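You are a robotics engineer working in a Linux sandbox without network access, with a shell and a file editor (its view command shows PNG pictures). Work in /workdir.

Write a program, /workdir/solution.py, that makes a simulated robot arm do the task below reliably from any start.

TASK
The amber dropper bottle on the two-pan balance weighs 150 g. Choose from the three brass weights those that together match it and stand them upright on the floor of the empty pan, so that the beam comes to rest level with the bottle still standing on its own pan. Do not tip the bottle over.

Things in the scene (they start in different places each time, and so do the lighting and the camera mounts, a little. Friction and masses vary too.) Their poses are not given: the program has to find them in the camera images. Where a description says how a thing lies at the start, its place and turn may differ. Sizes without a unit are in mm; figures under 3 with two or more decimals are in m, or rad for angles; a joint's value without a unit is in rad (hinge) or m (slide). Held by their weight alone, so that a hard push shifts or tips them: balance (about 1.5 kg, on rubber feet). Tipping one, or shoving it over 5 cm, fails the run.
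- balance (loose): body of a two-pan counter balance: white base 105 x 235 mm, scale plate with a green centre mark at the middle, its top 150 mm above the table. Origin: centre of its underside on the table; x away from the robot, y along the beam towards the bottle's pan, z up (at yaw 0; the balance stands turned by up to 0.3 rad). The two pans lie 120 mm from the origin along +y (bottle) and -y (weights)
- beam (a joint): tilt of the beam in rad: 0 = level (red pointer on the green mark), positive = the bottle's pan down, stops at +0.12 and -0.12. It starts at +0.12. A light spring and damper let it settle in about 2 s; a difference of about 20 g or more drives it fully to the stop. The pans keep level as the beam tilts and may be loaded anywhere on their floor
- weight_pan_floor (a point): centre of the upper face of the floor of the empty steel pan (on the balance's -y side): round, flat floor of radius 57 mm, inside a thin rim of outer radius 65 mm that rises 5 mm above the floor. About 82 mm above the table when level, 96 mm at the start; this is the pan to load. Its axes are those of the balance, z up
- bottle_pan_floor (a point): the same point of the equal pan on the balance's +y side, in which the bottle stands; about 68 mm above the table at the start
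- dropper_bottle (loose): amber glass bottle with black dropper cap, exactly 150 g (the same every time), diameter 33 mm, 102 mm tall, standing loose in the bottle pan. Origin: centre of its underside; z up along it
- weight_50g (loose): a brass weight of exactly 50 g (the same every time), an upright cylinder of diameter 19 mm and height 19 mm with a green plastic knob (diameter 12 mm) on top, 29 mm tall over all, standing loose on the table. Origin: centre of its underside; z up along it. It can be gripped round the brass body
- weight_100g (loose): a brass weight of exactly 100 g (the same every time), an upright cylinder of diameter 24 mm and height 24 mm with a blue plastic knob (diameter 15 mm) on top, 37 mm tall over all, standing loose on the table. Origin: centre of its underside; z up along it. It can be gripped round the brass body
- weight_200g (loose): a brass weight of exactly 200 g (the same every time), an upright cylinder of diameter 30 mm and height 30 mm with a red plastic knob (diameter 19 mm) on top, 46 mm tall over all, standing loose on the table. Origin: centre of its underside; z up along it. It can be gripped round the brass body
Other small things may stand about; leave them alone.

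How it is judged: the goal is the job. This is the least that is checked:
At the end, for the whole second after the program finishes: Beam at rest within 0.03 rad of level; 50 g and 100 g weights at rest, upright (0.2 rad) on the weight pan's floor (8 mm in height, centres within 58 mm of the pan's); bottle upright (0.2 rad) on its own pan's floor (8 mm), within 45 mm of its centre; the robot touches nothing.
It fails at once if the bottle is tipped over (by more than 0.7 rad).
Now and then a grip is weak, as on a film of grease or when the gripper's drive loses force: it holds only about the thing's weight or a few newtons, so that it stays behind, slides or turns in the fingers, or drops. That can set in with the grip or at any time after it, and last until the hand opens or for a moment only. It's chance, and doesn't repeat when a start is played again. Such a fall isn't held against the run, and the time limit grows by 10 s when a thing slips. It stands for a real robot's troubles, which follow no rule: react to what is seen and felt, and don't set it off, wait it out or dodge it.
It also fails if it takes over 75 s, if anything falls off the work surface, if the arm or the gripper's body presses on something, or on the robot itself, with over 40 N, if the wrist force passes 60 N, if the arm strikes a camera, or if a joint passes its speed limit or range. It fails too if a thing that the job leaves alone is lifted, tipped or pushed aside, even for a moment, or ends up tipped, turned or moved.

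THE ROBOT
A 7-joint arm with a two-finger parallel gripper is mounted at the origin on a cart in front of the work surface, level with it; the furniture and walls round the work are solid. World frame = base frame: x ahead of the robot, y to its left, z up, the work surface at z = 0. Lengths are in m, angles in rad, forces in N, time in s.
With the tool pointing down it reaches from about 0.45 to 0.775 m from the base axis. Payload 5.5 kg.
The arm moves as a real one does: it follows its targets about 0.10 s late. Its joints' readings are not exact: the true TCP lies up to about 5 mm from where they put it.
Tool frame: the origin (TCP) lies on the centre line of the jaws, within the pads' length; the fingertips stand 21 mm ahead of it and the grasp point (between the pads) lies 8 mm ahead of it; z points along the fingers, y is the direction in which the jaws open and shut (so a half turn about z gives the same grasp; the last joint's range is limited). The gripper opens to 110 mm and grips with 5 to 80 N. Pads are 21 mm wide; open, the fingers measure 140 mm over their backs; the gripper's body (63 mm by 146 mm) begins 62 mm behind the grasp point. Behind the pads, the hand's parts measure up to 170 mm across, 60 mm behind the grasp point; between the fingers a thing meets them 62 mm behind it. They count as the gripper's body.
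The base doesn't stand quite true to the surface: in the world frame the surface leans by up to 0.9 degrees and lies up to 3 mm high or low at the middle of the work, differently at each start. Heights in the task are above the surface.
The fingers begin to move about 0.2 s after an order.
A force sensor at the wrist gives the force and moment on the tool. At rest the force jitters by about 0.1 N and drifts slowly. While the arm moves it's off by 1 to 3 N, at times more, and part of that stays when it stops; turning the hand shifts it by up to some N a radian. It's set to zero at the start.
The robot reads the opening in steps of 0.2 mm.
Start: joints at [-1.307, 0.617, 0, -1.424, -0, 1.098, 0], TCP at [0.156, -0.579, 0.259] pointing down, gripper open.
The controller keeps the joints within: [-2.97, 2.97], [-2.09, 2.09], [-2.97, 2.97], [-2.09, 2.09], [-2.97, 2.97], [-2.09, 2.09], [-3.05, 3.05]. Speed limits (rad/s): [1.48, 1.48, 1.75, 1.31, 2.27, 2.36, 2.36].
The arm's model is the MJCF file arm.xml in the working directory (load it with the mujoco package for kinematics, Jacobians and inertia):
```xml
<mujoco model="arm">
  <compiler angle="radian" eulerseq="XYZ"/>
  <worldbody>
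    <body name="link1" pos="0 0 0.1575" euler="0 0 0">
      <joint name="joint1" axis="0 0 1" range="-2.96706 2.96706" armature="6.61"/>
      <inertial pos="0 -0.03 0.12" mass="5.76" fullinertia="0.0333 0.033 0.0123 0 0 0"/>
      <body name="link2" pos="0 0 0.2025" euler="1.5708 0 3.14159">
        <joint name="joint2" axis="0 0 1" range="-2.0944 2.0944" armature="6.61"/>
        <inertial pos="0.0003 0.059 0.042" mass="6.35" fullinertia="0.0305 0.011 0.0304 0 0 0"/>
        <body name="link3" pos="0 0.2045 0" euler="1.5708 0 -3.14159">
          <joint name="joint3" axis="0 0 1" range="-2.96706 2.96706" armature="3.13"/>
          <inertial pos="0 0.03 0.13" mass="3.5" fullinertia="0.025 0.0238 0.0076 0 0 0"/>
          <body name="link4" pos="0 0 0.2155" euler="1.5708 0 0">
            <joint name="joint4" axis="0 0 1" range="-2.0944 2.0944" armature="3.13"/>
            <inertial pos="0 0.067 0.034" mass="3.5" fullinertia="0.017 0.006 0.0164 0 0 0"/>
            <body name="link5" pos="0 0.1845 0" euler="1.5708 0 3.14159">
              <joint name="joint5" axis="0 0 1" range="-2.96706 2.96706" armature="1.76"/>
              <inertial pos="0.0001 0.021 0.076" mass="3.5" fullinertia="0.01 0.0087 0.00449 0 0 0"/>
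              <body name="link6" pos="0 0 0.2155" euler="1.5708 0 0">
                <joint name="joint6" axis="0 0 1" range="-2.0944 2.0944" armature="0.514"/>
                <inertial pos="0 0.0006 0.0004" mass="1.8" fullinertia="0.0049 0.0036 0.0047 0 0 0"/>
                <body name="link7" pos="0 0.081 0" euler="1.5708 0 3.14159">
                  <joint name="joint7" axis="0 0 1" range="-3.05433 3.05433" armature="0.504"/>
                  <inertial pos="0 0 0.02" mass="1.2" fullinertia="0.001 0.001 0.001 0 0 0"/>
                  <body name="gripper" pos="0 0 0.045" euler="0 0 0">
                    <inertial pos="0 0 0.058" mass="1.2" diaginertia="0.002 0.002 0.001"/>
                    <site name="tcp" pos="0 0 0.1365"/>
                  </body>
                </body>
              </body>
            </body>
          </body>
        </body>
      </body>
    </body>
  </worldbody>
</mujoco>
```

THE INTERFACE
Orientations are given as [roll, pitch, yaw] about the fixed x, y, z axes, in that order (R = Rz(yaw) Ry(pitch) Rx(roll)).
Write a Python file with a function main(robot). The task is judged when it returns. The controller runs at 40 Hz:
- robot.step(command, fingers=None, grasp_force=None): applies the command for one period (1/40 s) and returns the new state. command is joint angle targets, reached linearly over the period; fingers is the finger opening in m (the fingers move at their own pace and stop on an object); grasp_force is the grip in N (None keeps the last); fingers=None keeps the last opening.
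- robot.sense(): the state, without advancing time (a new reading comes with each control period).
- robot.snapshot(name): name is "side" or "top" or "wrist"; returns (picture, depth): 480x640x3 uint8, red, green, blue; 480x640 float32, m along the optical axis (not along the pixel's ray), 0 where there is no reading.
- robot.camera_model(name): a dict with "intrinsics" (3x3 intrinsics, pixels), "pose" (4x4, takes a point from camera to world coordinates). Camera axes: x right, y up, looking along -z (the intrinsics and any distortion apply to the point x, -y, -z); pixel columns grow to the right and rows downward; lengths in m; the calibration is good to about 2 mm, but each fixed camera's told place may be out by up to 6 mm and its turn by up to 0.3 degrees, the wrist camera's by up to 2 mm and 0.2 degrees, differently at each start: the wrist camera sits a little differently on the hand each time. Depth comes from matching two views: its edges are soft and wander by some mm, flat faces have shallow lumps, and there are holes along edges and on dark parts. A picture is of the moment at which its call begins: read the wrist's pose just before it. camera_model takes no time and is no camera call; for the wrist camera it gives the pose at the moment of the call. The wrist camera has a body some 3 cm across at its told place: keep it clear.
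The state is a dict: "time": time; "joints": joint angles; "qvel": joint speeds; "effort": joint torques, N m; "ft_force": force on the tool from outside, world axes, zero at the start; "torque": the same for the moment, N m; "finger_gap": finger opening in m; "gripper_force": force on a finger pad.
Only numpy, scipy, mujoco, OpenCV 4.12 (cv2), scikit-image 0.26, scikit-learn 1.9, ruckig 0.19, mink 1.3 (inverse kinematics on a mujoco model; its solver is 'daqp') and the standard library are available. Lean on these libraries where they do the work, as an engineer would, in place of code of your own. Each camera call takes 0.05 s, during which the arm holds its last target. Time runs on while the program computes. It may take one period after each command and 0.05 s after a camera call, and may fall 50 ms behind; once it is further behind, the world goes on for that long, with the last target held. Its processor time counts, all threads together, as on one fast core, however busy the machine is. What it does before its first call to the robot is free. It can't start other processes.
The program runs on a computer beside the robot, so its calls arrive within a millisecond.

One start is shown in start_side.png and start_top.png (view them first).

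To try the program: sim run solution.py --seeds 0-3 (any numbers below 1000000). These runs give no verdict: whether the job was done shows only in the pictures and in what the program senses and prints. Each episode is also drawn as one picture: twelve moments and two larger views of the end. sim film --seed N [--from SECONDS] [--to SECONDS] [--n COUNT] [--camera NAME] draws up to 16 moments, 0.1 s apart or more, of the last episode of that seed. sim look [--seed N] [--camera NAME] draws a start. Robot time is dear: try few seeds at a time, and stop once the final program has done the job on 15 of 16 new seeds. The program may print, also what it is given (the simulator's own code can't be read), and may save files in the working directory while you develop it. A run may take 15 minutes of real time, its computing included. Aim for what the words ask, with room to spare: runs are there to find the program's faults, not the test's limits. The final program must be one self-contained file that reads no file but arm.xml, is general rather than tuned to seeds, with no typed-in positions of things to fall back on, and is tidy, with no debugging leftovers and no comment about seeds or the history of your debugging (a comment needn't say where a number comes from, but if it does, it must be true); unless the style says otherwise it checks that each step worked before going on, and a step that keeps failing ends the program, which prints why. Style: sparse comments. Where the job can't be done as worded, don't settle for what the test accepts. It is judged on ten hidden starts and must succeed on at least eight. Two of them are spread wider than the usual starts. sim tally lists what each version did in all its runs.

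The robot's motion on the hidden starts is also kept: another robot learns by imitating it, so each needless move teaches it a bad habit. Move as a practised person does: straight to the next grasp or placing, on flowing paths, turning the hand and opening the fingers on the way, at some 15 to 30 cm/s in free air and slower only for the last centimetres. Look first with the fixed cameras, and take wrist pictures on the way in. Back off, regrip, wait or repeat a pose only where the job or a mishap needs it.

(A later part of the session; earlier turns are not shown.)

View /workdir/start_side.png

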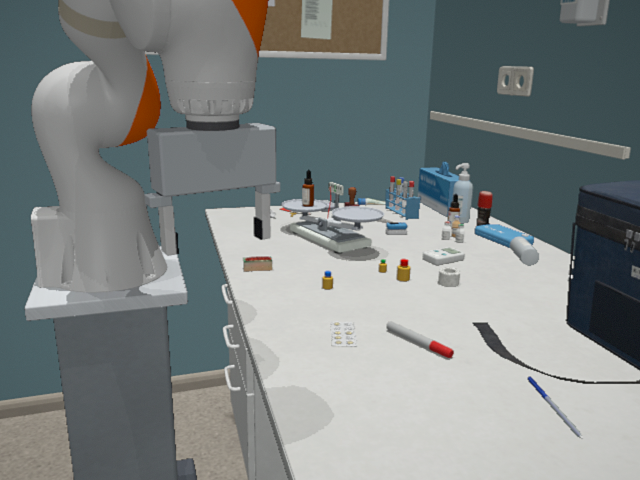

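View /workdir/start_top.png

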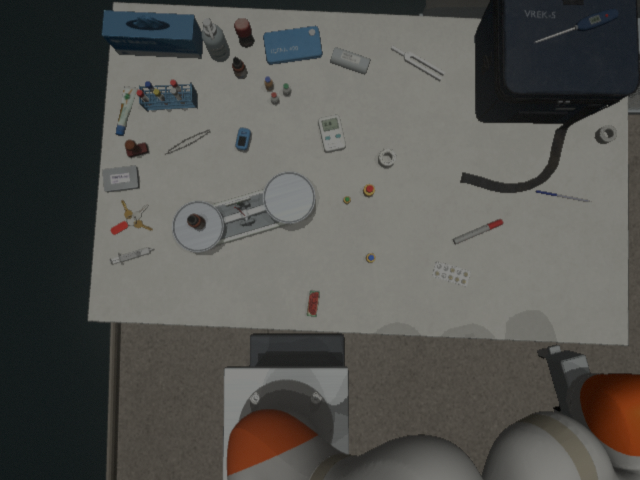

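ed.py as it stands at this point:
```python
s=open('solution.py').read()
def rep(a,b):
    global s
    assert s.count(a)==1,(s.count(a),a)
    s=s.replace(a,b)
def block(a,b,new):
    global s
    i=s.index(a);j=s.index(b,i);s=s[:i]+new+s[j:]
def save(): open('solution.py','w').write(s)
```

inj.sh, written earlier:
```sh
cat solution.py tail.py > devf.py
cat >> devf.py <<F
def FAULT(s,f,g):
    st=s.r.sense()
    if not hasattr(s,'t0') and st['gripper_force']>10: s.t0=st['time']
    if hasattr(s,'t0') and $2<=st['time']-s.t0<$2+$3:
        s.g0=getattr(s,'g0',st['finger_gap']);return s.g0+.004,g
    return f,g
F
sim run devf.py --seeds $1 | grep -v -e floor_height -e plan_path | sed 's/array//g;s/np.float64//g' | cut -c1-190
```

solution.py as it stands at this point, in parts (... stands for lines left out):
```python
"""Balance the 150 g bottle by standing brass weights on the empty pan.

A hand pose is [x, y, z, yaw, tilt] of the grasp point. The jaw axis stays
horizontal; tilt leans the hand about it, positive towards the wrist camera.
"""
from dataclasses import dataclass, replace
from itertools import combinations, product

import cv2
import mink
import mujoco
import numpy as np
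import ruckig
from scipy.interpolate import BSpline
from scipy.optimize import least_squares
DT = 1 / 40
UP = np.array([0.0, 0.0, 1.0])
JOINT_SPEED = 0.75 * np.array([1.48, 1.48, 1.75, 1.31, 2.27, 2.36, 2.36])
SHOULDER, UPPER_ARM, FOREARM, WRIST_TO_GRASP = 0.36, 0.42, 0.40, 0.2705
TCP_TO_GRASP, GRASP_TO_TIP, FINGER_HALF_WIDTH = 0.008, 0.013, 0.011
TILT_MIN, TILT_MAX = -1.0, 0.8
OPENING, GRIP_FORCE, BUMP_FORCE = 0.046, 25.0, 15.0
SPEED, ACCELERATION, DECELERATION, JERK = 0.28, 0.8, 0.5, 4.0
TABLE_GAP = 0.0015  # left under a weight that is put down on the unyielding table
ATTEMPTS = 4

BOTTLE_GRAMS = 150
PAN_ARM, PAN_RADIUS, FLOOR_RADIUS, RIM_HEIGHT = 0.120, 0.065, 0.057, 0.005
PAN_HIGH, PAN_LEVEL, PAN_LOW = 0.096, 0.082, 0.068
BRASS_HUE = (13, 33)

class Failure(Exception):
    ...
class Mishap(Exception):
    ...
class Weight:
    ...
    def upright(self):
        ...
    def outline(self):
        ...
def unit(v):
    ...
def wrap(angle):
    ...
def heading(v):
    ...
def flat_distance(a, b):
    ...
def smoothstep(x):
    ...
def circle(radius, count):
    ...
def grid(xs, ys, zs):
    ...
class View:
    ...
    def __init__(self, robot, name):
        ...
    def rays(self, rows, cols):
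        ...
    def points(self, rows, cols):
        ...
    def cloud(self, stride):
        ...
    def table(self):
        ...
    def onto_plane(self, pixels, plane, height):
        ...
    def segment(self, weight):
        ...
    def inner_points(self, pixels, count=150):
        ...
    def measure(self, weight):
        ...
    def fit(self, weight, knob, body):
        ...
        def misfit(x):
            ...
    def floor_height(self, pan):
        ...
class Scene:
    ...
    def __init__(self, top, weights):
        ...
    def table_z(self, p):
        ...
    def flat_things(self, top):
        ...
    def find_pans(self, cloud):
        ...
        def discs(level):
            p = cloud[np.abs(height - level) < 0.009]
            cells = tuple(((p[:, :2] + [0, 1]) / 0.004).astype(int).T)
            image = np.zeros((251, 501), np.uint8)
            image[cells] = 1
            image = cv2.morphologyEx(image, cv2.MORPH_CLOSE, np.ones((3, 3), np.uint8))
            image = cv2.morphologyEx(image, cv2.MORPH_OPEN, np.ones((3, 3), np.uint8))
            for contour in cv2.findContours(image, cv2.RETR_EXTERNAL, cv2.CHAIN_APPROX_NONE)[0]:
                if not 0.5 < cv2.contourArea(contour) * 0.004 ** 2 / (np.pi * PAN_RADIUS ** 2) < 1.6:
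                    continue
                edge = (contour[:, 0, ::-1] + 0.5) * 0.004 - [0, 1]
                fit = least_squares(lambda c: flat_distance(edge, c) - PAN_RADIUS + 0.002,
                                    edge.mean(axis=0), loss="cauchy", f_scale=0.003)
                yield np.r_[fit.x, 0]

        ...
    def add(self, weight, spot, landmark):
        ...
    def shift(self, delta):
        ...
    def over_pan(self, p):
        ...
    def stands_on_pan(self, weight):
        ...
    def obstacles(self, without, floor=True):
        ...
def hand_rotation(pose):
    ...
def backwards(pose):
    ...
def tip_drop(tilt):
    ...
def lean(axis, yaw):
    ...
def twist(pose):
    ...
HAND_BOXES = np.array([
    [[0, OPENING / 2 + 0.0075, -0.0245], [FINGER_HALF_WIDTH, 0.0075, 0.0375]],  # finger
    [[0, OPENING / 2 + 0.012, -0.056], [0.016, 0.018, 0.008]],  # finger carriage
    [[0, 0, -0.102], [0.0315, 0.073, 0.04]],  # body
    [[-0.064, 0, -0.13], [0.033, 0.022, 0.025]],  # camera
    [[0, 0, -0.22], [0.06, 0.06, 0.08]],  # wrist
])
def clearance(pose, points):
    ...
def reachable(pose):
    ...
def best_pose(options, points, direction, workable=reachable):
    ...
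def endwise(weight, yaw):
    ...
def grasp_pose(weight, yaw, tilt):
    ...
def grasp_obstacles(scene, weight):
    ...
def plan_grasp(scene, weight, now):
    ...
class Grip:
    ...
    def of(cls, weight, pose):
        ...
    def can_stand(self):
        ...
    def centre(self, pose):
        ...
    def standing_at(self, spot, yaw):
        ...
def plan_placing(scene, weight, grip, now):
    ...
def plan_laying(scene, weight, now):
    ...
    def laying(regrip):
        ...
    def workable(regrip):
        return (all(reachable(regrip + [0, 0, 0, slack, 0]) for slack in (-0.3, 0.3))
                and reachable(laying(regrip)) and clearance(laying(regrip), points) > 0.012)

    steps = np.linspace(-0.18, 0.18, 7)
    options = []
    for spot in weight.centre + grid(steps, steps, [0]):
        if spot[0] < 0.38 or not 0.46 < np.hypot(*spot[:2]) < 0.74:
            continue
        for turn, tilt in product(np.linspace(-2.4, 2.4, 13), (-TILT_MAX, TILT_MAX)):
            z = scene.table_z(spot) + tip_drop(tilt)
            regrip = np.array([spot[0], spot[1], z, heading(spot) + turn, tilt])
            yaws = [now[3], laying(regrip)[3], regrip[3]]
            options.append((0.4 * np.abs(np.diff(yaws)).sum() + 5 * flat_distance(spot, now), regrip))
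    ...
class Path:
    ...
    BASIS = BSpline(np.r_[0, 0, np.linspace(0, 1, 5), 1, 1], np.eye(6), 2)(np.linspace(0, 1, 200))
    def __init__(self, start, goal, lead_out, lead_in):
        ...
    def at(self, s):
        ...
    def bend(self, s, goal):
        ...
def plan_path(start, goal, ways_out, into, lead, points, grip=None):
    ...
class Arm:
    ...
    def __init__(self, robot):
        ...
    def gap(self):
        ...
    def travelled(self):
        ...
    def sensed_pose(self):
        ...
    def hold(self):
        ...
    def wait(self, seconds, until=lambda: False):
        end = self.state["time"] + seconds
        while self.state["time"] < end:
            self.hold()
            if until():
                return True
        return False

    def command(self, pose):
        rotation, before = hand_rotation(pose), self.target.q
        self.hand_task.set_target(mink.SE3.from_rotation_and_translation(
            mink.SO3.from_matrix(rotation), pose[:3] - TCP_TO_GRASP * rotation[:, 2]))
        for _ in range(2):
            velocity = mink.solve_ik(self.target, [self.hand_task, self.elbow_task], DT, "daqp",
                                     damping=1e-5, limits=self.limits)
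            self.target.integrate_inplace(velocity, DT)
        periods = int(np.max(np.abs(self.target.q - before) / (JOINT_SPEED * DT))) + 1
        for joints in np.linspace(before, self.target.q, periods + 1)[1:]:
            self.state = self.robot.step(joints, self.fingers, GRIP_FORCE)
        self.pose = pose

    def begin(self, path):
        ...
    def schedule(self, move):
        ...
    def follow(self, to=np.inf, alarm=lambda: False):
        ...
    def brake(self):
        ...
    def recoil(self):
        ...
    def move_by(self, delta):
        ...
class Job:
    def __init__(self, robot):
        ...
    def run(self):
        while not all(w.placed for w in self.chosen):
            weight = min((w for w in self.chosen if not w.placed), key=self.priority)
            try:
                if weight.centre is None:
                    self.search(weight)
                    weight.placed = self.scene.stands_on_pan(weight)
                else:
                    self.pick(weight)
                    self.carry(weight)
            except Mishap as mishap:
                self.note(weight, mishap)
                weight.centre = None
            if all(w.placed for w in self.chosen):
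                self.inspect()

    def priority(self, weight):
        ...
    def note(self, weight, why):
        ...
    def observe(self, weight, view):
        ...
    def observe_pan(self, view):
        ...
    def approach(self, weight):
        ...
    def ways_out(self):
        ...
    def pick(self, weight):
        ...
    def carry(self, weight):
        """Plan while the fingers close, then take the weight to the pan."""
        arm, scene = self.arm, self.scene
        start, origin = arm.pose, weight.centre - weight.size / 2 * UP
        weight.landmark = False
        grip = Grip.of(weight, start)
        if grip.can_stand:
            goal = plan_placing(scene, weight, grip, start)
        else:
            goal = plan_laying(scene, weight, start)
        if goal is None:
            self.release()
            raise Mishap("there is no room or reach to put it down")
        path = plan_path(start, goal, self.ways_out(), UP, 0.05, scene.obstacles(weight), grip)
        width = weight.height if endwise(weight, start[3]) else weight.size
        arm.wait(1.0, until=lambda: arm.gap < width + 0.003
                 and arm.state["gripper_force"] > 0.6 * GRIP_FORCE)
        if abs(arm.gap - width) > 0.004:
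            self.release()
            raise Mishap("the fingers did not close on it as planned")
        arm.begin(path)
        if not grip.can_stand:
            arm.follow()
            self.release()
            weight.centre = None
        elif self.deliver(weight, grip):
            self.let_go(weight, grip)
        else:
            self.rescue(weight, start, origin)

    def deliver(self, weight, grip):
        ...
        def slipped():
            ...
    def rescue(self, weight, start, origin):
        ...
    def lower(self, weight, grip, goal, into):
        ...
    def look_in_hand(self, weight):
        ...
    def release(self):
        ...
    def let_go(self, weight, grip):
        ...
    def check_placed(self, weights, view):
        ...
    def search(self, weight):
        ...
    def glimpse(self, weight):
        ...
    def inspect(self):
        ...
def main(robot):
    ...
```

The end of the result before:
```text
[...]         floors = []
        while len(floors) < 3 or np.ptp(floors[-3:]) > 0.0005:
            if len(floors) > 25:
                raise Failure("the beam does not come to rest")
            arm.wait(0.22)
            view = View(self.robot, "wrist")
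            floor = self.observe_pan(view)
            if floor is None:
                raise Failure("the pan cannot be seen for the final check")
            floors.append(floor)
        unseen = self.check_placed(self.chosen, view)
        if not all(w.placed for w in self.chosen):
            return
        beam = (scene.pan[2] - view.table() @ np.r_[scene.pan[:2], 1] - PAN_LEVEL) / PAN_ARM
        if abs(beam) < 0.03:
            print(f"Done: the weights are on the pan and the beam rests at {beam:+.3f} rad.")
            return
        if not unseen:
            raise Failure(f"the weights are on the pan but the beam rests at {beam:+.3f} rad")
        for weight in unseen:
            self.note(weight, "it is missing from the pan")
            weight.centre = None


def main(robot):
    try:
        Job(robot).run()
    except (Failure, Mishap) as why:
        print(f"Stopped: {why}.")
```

```bash
cd /workdir; python - <<'E'
from ed import *
rep("ATTEMPTS = 4","ATTEMPTS = 5")
rep("""            weight.centre = None
        elif self.deliver""","""            raise Mishap("it lay awkwardly and was turned round for a new grip")
        if self.deliver""")
block("        arm.wait(1.0, until=lambda: arm.gap < width","        arm.begin(path)\n        if not grip",'''        if not arm.grips(width):
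            self.release()
            raise Mishap("the fingers did not get a firm hold")
''')
rep("    def command(self, pose):",'''    def grips(self, width):
        """Whether the closing fingers stop, firmly, on something this wide."""
        for _ in range(40):
            before = self.gap
            self.hold()
            if self.gap < width + 0.004 and abs(self.gap - before) < 0.0003:
                return self.gap > width - 0.004 and self.state["gripper_force"] > 0.3 * GRIP_FORCE
        return False

    def command(self, pose):''')
rep("""                if not 0.5 < cv2.contourArea(contour) * 0.004 ** 2 / (np.pi * PAN_RADIUS ** 2) < 1.6:
""","""                area = cv2.contourArea(contour) * 0.004 ** 2
                if not 0.5 < area / (np.pi * PAN_RADIUS ** 2) < 1.6:
""")
rep("""            yaws = [now[3], laying(regrip)[3], regrip[3]]
            options.append((0.4 * np.abs(np.diff(yaws)).sum() + 5""","""            turning = np.abs(np.diff([now[3], laying(regrip)[3], regrip[3]])).sum()
            options.append((0.4 * turning + 5""")
rep("dataclass, replace","dataclass")
rep("reachable(laying(regrip)) and clearance","reachable(laying(regrip)) and clearance")
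rep("for slack in (-0.3, 0.3))","for slack in (0, -0.3, 0.3))")
save()
E
grep -n "replace(" solution.py; sim run solution.py --seeds 1000-1007
```

```text
seed 1000: ran (12.34 s, 0.07 s of it while the program computed)
  peaks (forces smoothed over 0.04 s; joint_speed as a share of its limit): {'wrist_N': 5.16, 'joint_speed': 0.43}
  printed:
    Done: the weights are on the pan and the beam rests at +0.003 rad.
seed 1001: ran (12.35 s)
  peaks (forces smoothed over 0.04 s; joint_speed as a share of its limit): {'wrist_N': 5.37, 'joint_speed': 0.4}
  printed:
    Done: the weights are on the pan and the beam rests at +0.001 rad.
seed 1002: ran (12.75 s)
  peaks (forces smoothed over 0.04 s; joint_speed as a share of its limit): {'wrist_N': 5.96, 'joint_speed': 0.71}
  printed:
    Done: the weights are on the pan and the beam rests at +0.001 rad.
seed 1003: ran (12.33 s, 0.08 s of it while the program computed)
  peaks (forces smoothed over 0.04 s; joint_speed as a share of its limit): {'wrist_N': 5.55, 'joint_speed': 0.47}
  printed:
    Done: the weights are on the pan and the beam rests at +0.003 rad.
seed 1004: ran (12.47 s)
  peaks (forces smoothed over 0.04 s; joint_speed as a share of its limit): {'wrist_N': 5.63, 'joint_speed': 0.5}
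  printed:
    Done: the weights are on the pan and the beam rests at +0.001 rad.
seed 1005: ran (12.67 s, 0.07 s of it while the program computed)
  peaks (forces smoothed over 0.04 s; joint_speed as a share of its limit): {'wrist_N': 5.11, 'joint_speed': 0.47}
  printed:
    Done: the weights are on the pan and the beam rests at +0.001 rad.
seed 1006: ran (12.75 s)
  peaks (forces smoothed over 0.04 s; joint_speed as a share of its limit): {'wrist_N': 5.13, 'joint_speed': 0.36}
  printed:
    Done: the weights are on the pan and the beam rests at -0.000 rad.
seed 1007: ran (12.54 s, 0.12 s of it while the program computed)
  peaks (forces smoothed over 0.04 s; joint_speed as a share of its limit): {'wrist_N': 5.38, 'joint_speed': 0.39}
  printed:
    Done: the weights are on the pan and the beam rests at +0.003 rad.
seed 1000 drawn, picture: /workdir/pics/film_31_1000.png
seed 1001 drawn, picture: /workdir/pics/film_31_1001.png
seed 1002 drawn, picture: /workdir/pics/film_31_1002.png
seed 1003 drawn, picture: /workdir/pics/film_31_1003.png
seed 1004 drawn, picture: /workdir/pics/film_31_1004.png
seed 1005 drawn, picture: /workdir/pics/film_31_1005.png
seed 1006 drawn, picture: /workdir/pics/film_31_1006.png
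seed 1007 drawn, picture: /workdir/pics/film_31_1007.png
8 run
```

```bash
cd /workdir; sim run solution.py --seeds 1008-1015 | grep -v drawn; python - <<'E'
import cv2,glob,numpy as np
for k,r in enumerate((range(1000,1008),range(1008,1016))):
    X=[]
    for s in r:
        im=cv2.resize(cv2.imread(glob.glob(f'pics/film_*_{s}.png')[0])[675:],None,fx=.8,fy=.8);cv2.putText(im,str(s),(5,40),0,.8,(0,0,255),2);X.append(im)
    cv2.imwrite(f'pics/end{k}.png',np.vstack([np.hstack(X[i:i+2]) for i in range(0,8,2)]))
E
```

View /workdir/pics/end0.png

View /workdir/pics/end1.png

```text
seed 1008: ran (13.7 s)
  peaks (forces smoothed over 0.04 s; joint_speed as a share of its limit): {'wrist_N': 4.98, 'joint_speed': 0.56}
  printed:
    Done: the weights are on the pan and the beam rests at +0.002 rad.
seed 1009: ran (12.17 s)
  peaks (forces smoothed over 0.04 s; joint_speed as a share of its limit): {'wrist_N': 6.23, 'joint_speed': 0.47}
  printed:
    Done: the weights are on the pan and the beam rests at +0.001 rad.
seed 1010: ran (13.6 s)
  peaks (forces smoothed over 0.04 s; joint_speed as a share of its limit): {'wrist_N': 5.04, 'joint_speed': 0.44}
  printed:
    Done: the weights are on the pan and the beam rests at -0.001 rad.
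seed 1011: ran (14.67 s, 0.07 s of it while the program computed)
  peaks (forces smoothed over 0.04 s; joint_speed as a share of its limit): {'wrist_N': 6.65, 'joint_speed': 0.59}
  printed:
    50 g weight: it slipped out of the fingers
    Done: the weights are on the pan and the beam rests at +0.001 rad.
seed 1012: ran (12.37 s)
  peaks (forces smoothed over 0.04 s; joint_speed as a share of its limit): {'wrist_N': 5.47, 'joint_speed': 0.61}
  printed:
    Done: the weights are on the pan and the beam rests at +0.001 rad.
seed 1013: ran (12.47 s, 0.05 s of it while the program computed)
  peaks (forces smoothed over 0.04 s; joint_speed as a share of its limit): {'wrist_N': 5.19, 'joint_speed': 0.49}
  printed:
    Done: the weights are on the pan and the beam rests at +0.002 rad.
seed 1014: ran (13.16 s, 0.13 s of it while the program computed)
  peaks (forces smoothed over 0.04 s; joint_speed as a share of its limit): {'wrist_N': 5.11, 'joint_speed': 0.37}
  printed:
    Done: the weights are on the pan and the beam rests at +0.001 rad.
seed 1015: ran (12.85 s)
  peaks (forces smoothed over 0.04 s; joint_speed as a share of its limit): {'wrist_N': 5.63, 'joint_speed': 0.45}
  printed:
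    Done: the weights are on the pan and the beam rests at +0.001 rad.
8 run
```

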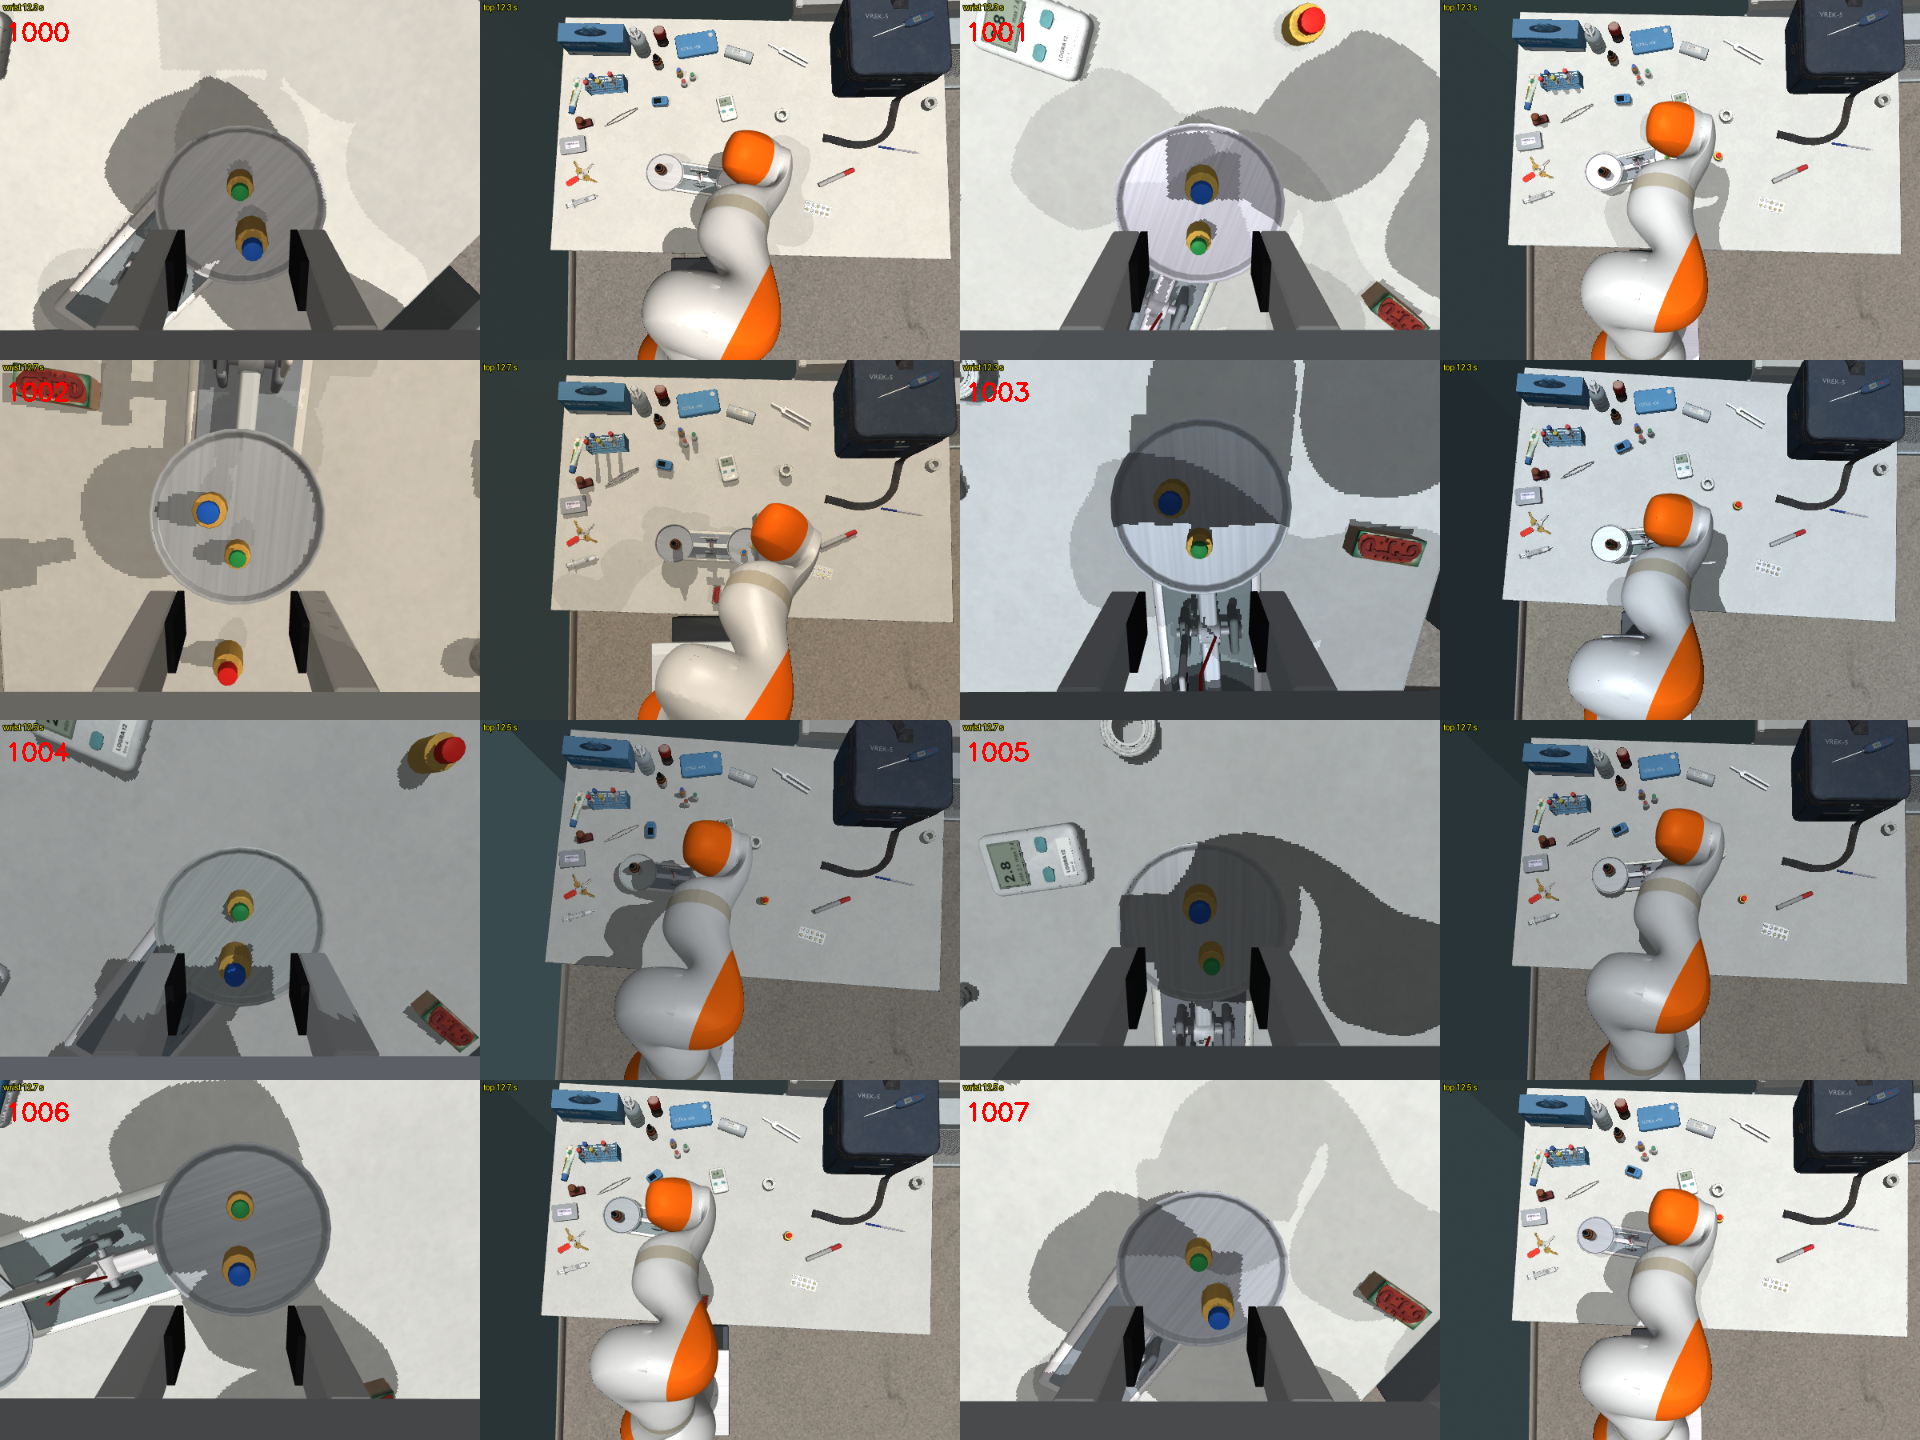

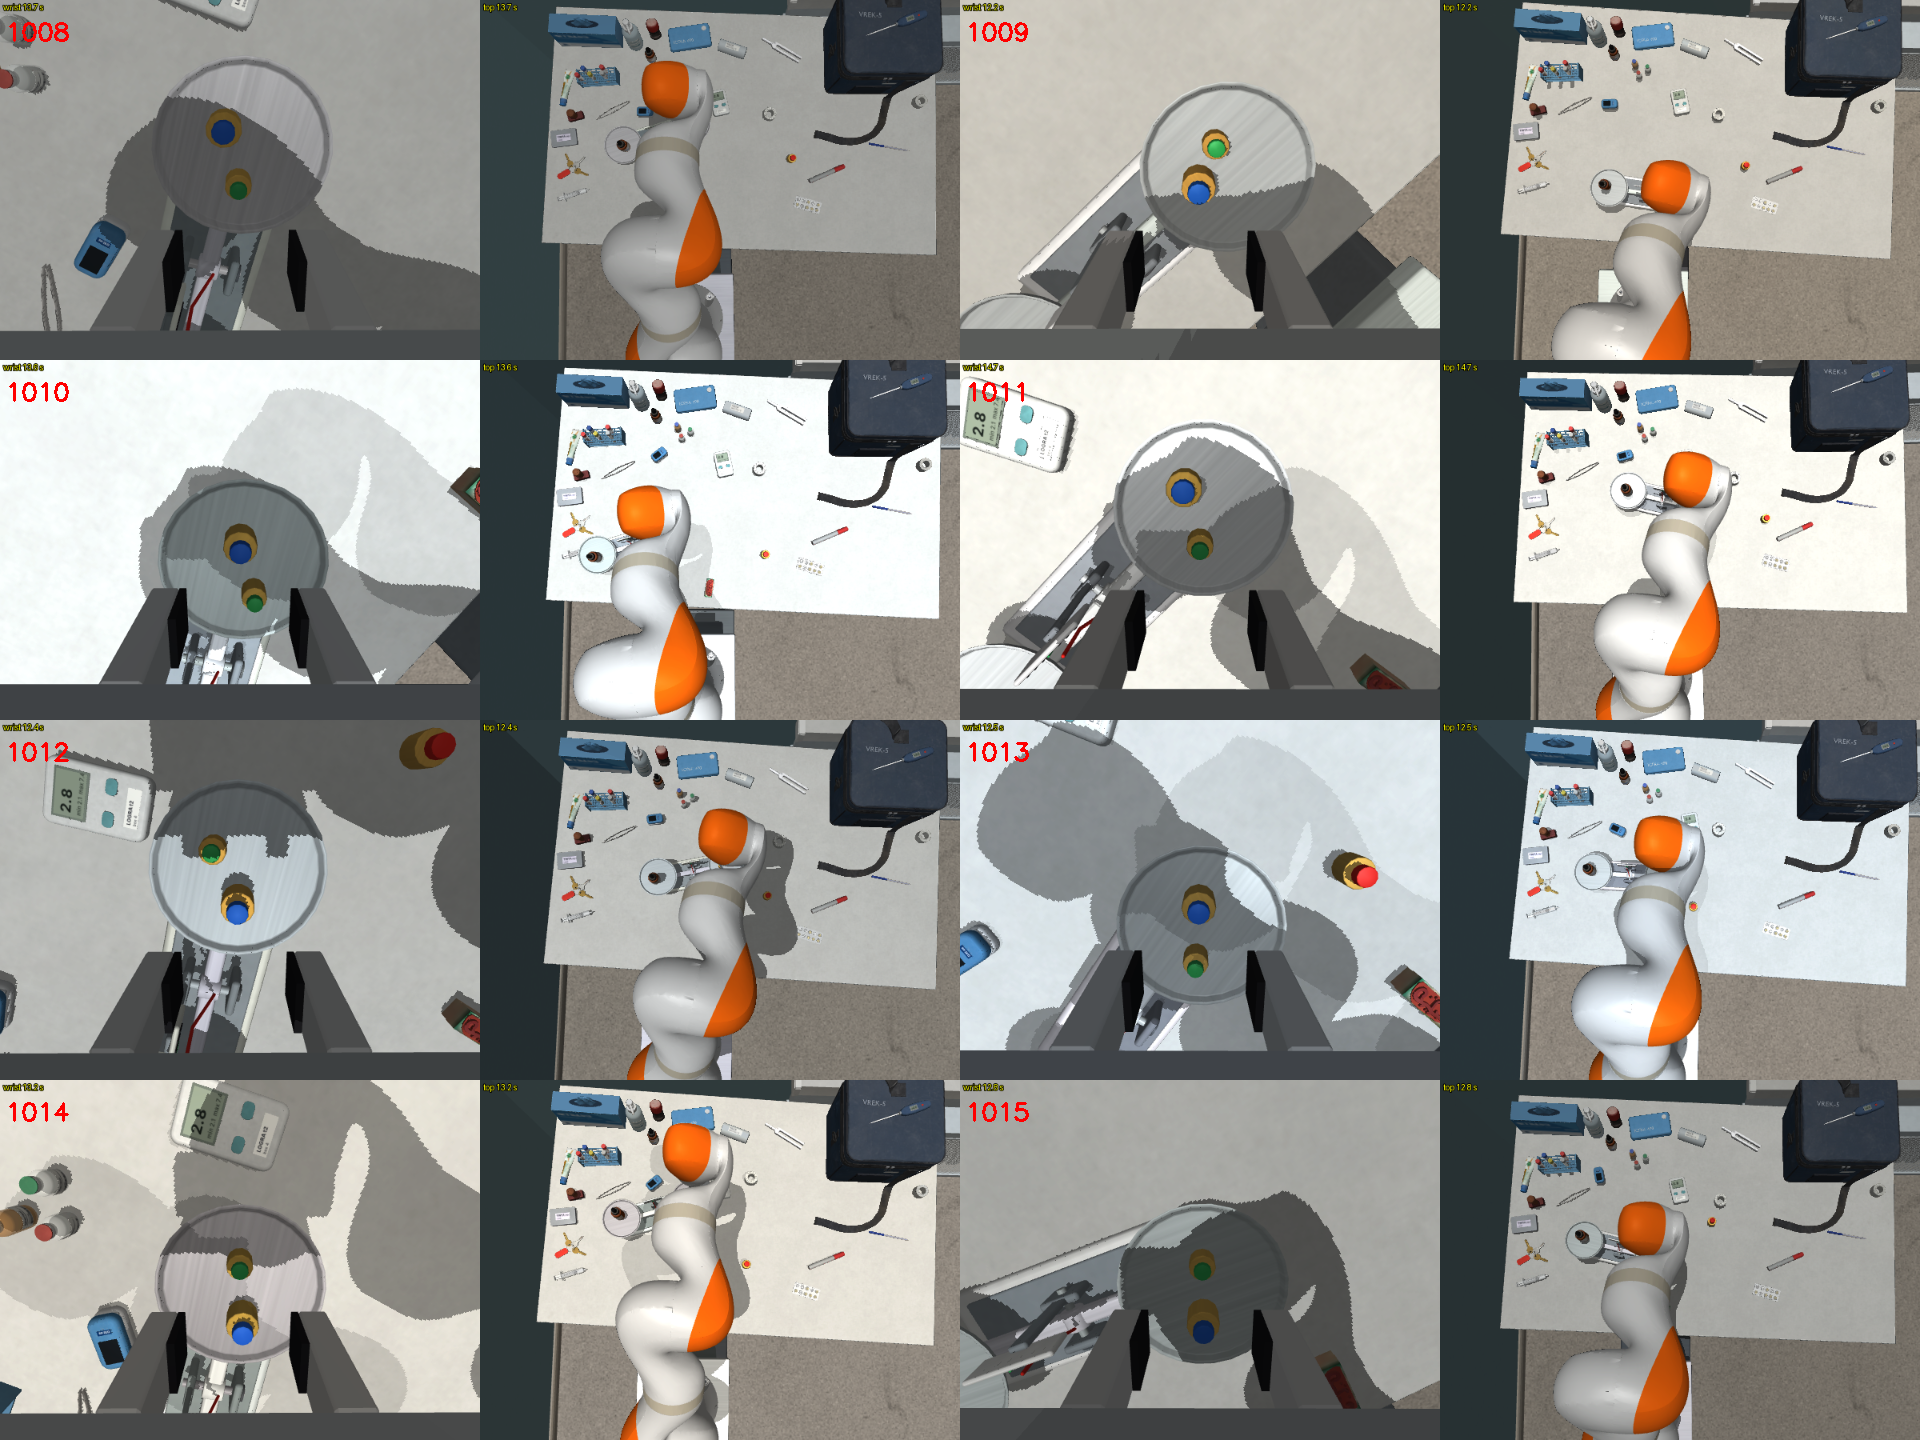

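```bash
cd /workdir; sim tally | tail -30; rm -rf data dev.py devf.py tail.py inj.sh ed.py off.py an.py chk.py cap.py view.py __pycache__; grep -n "#\|print(" solution.py; wc -l solution.py; ls
```

View /workdir/pics/film_35_1011.png

```bash
cd /workdir; sim film --seed 1011 --from 2 --to 9.5 --n 16 --camera wrist
```

```text
versions 1-2: 10 runs
version 3, dev.py: 3 runs, on seeds 11,23,38; peak wrist force 5 N, highest fall 0 mm, largest shift of a thing to be left alone 0 mm
version 4, devf.py: 1 runs, on seeds 1; peak wrist force 6 N, highest fall 0 mm, largest shift of a thing to be left alone 0 mm
version 5, devf.py: 1 runs, on seeds 3; peak wrist force 16 N, highest fall 77 mm, largest shift of a thing to be left alone 0 mm
version 6, devf.py: 1 runs, on seeds 5; peak wrist force 5 N, highest fall 110 mm, largest shift of a thing to be left alone 0 mm
version 7, devf.py: 1 runs, on seeds 17; peak wrist force 5 N, highest fall 4 mm, largest shift of a thing to be left alone 0 mm
version 8, devf.py: 1 runs, on seeds 7; peak wrist force 5 N, highest fall 72 mm, largest shift of a thing to be left alone 0 mm
version 9, devf.py: 1 runs, on seeds 30; peak wrist force 5 N, highest fall 94 mm, largest shift of a thing to be left alone 0 mm
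version 10, devf.py: 1 runs, on seeds 17; peak wrist force 5 N, highest fall 0 mm, largest shift of a thing to be left alone 0 mm
version 11, devf.py: 1 runs, on seeds 7; peak wrist force 5 N, highest fall 105 mm, largest shift of a thing to be left alone 0 mm
version 12, devf.py: 1 runs, on seeds 30; peak wrist force 5 N, highest fall 68 mm, largest shift of a thing to be left alone 0 mm
version 13, devf.py: 1 runs, on seeds 3; peak wrist force 5 N, highest fall 84 mm, largest shift of a thing to be left alone 0 mm
version 14, solution.py as it stands: 16 runs, on seeds 1000-1015; peak wrist force 7 N, highest fall 1 mm, largest shift of a thing to be left alone 0 mm
25:TABLE_GAP = 0.0015  # left under a weight that is put down on the unyielding table
45:    size: float  # diameter and height of the brass body
49:    centre: np.ndarray = None  # of the brass body
51:    landmark: bool = False  # still where the top camera first saw it
98:# ---------------------------------------------------------------- perception
142:        hsv[..., 2] = cv2.multiply(hsv[..., 1], hsv[..., 2], scale=1 / 255)  # chroma
243:            grid(np.linspace(-0.053, 0.053, 9), np.linspace(-0.118, 0.118, 19), [0.03]),  # base
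244:            grid([-0.02, 0, 0.02], np.linspace(-0.13, 0.13, 18), [0.075]),  # beam
245:            grid([-0.03, 0, 0.03], np.linspace(-0.04, 0.04, 5), [0.1, 0.125, 0.15]),  # scale
246:            grid([-0.04, 0, 0.04], [0.08, 0.12, 0.16], [0.1, 0.14, 0.185]),  # bottle
250:        # Soft depth edges hang a fringe of false points from the pan's rim.
326:# ------------------------------------------------------------------ planning
351:# Centres and half sizes about the grasp point, in tool axes, mirrored in y.
353:    [[0, OPENING / 2 + 0.0075, -0.0245], [FINGER_HALF_WIDTH, 0.0075, 0.0375]],  # finger
354:    [[0, OPENING / 2 + 0.012, -0.056], [0.016, 0.018, 0.008]],  # finger carriage
355:    [[0, 0, -0.102], [0.0315, 0.073, 0.04]],  # body
356:    [[-0.064, 0, -0.13], [0.033, 0.022, 0.025]],  # camera
357:    [[0, 0, -0.22], [0.06, 0.06, 0.08]],  # wrist
447:    offset: np.ndarray  # its centre from the grasp point, in tool axes
448:    tilt: float  # the hand's tilt that makes it upright
534:        # Turning counts as distance, so one speed limit bounds both.
574:# -------------------------------------------------------------------- motion
683:# ------------------------------------------------------------------- the job
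732:        print(f"{weight.grams} g weight: {why}")
855:            print(f"{weight.grams} g weight: {mishap}")
968:            print(f"Done: the weights are on the pan and the beam rests at {beam:+.3f} rad.")
981:        print(f"Stopped: {why}.")
981 solution.py
arm.xml
pics
solution.py
start_side.png
start_top.png
```

```text
The path /workdir/pics/film_35_1011.png does not exist. Please provide a valid path.
```

```text
picture: /workdir/pics/part_0_1011.png
```

View /workdir/pics/part_0_1011.png

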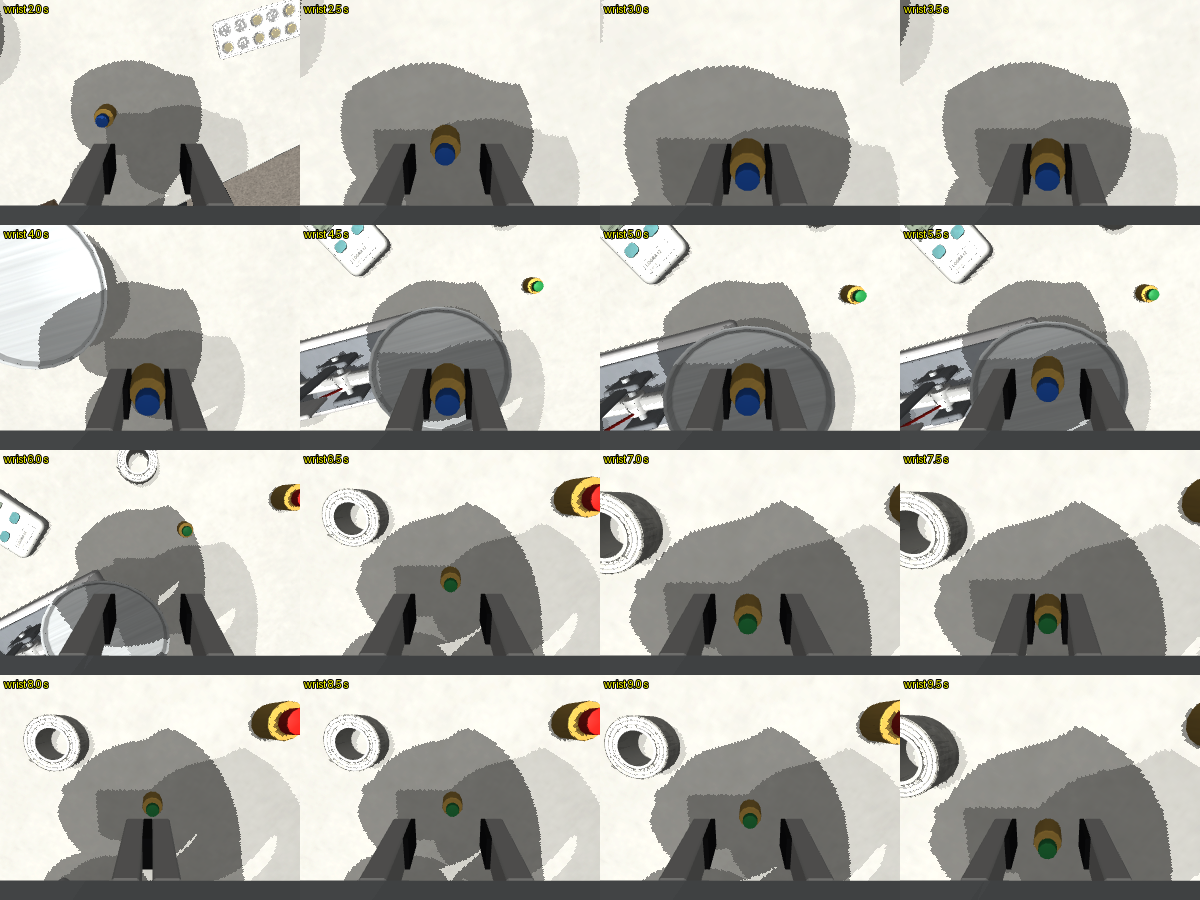

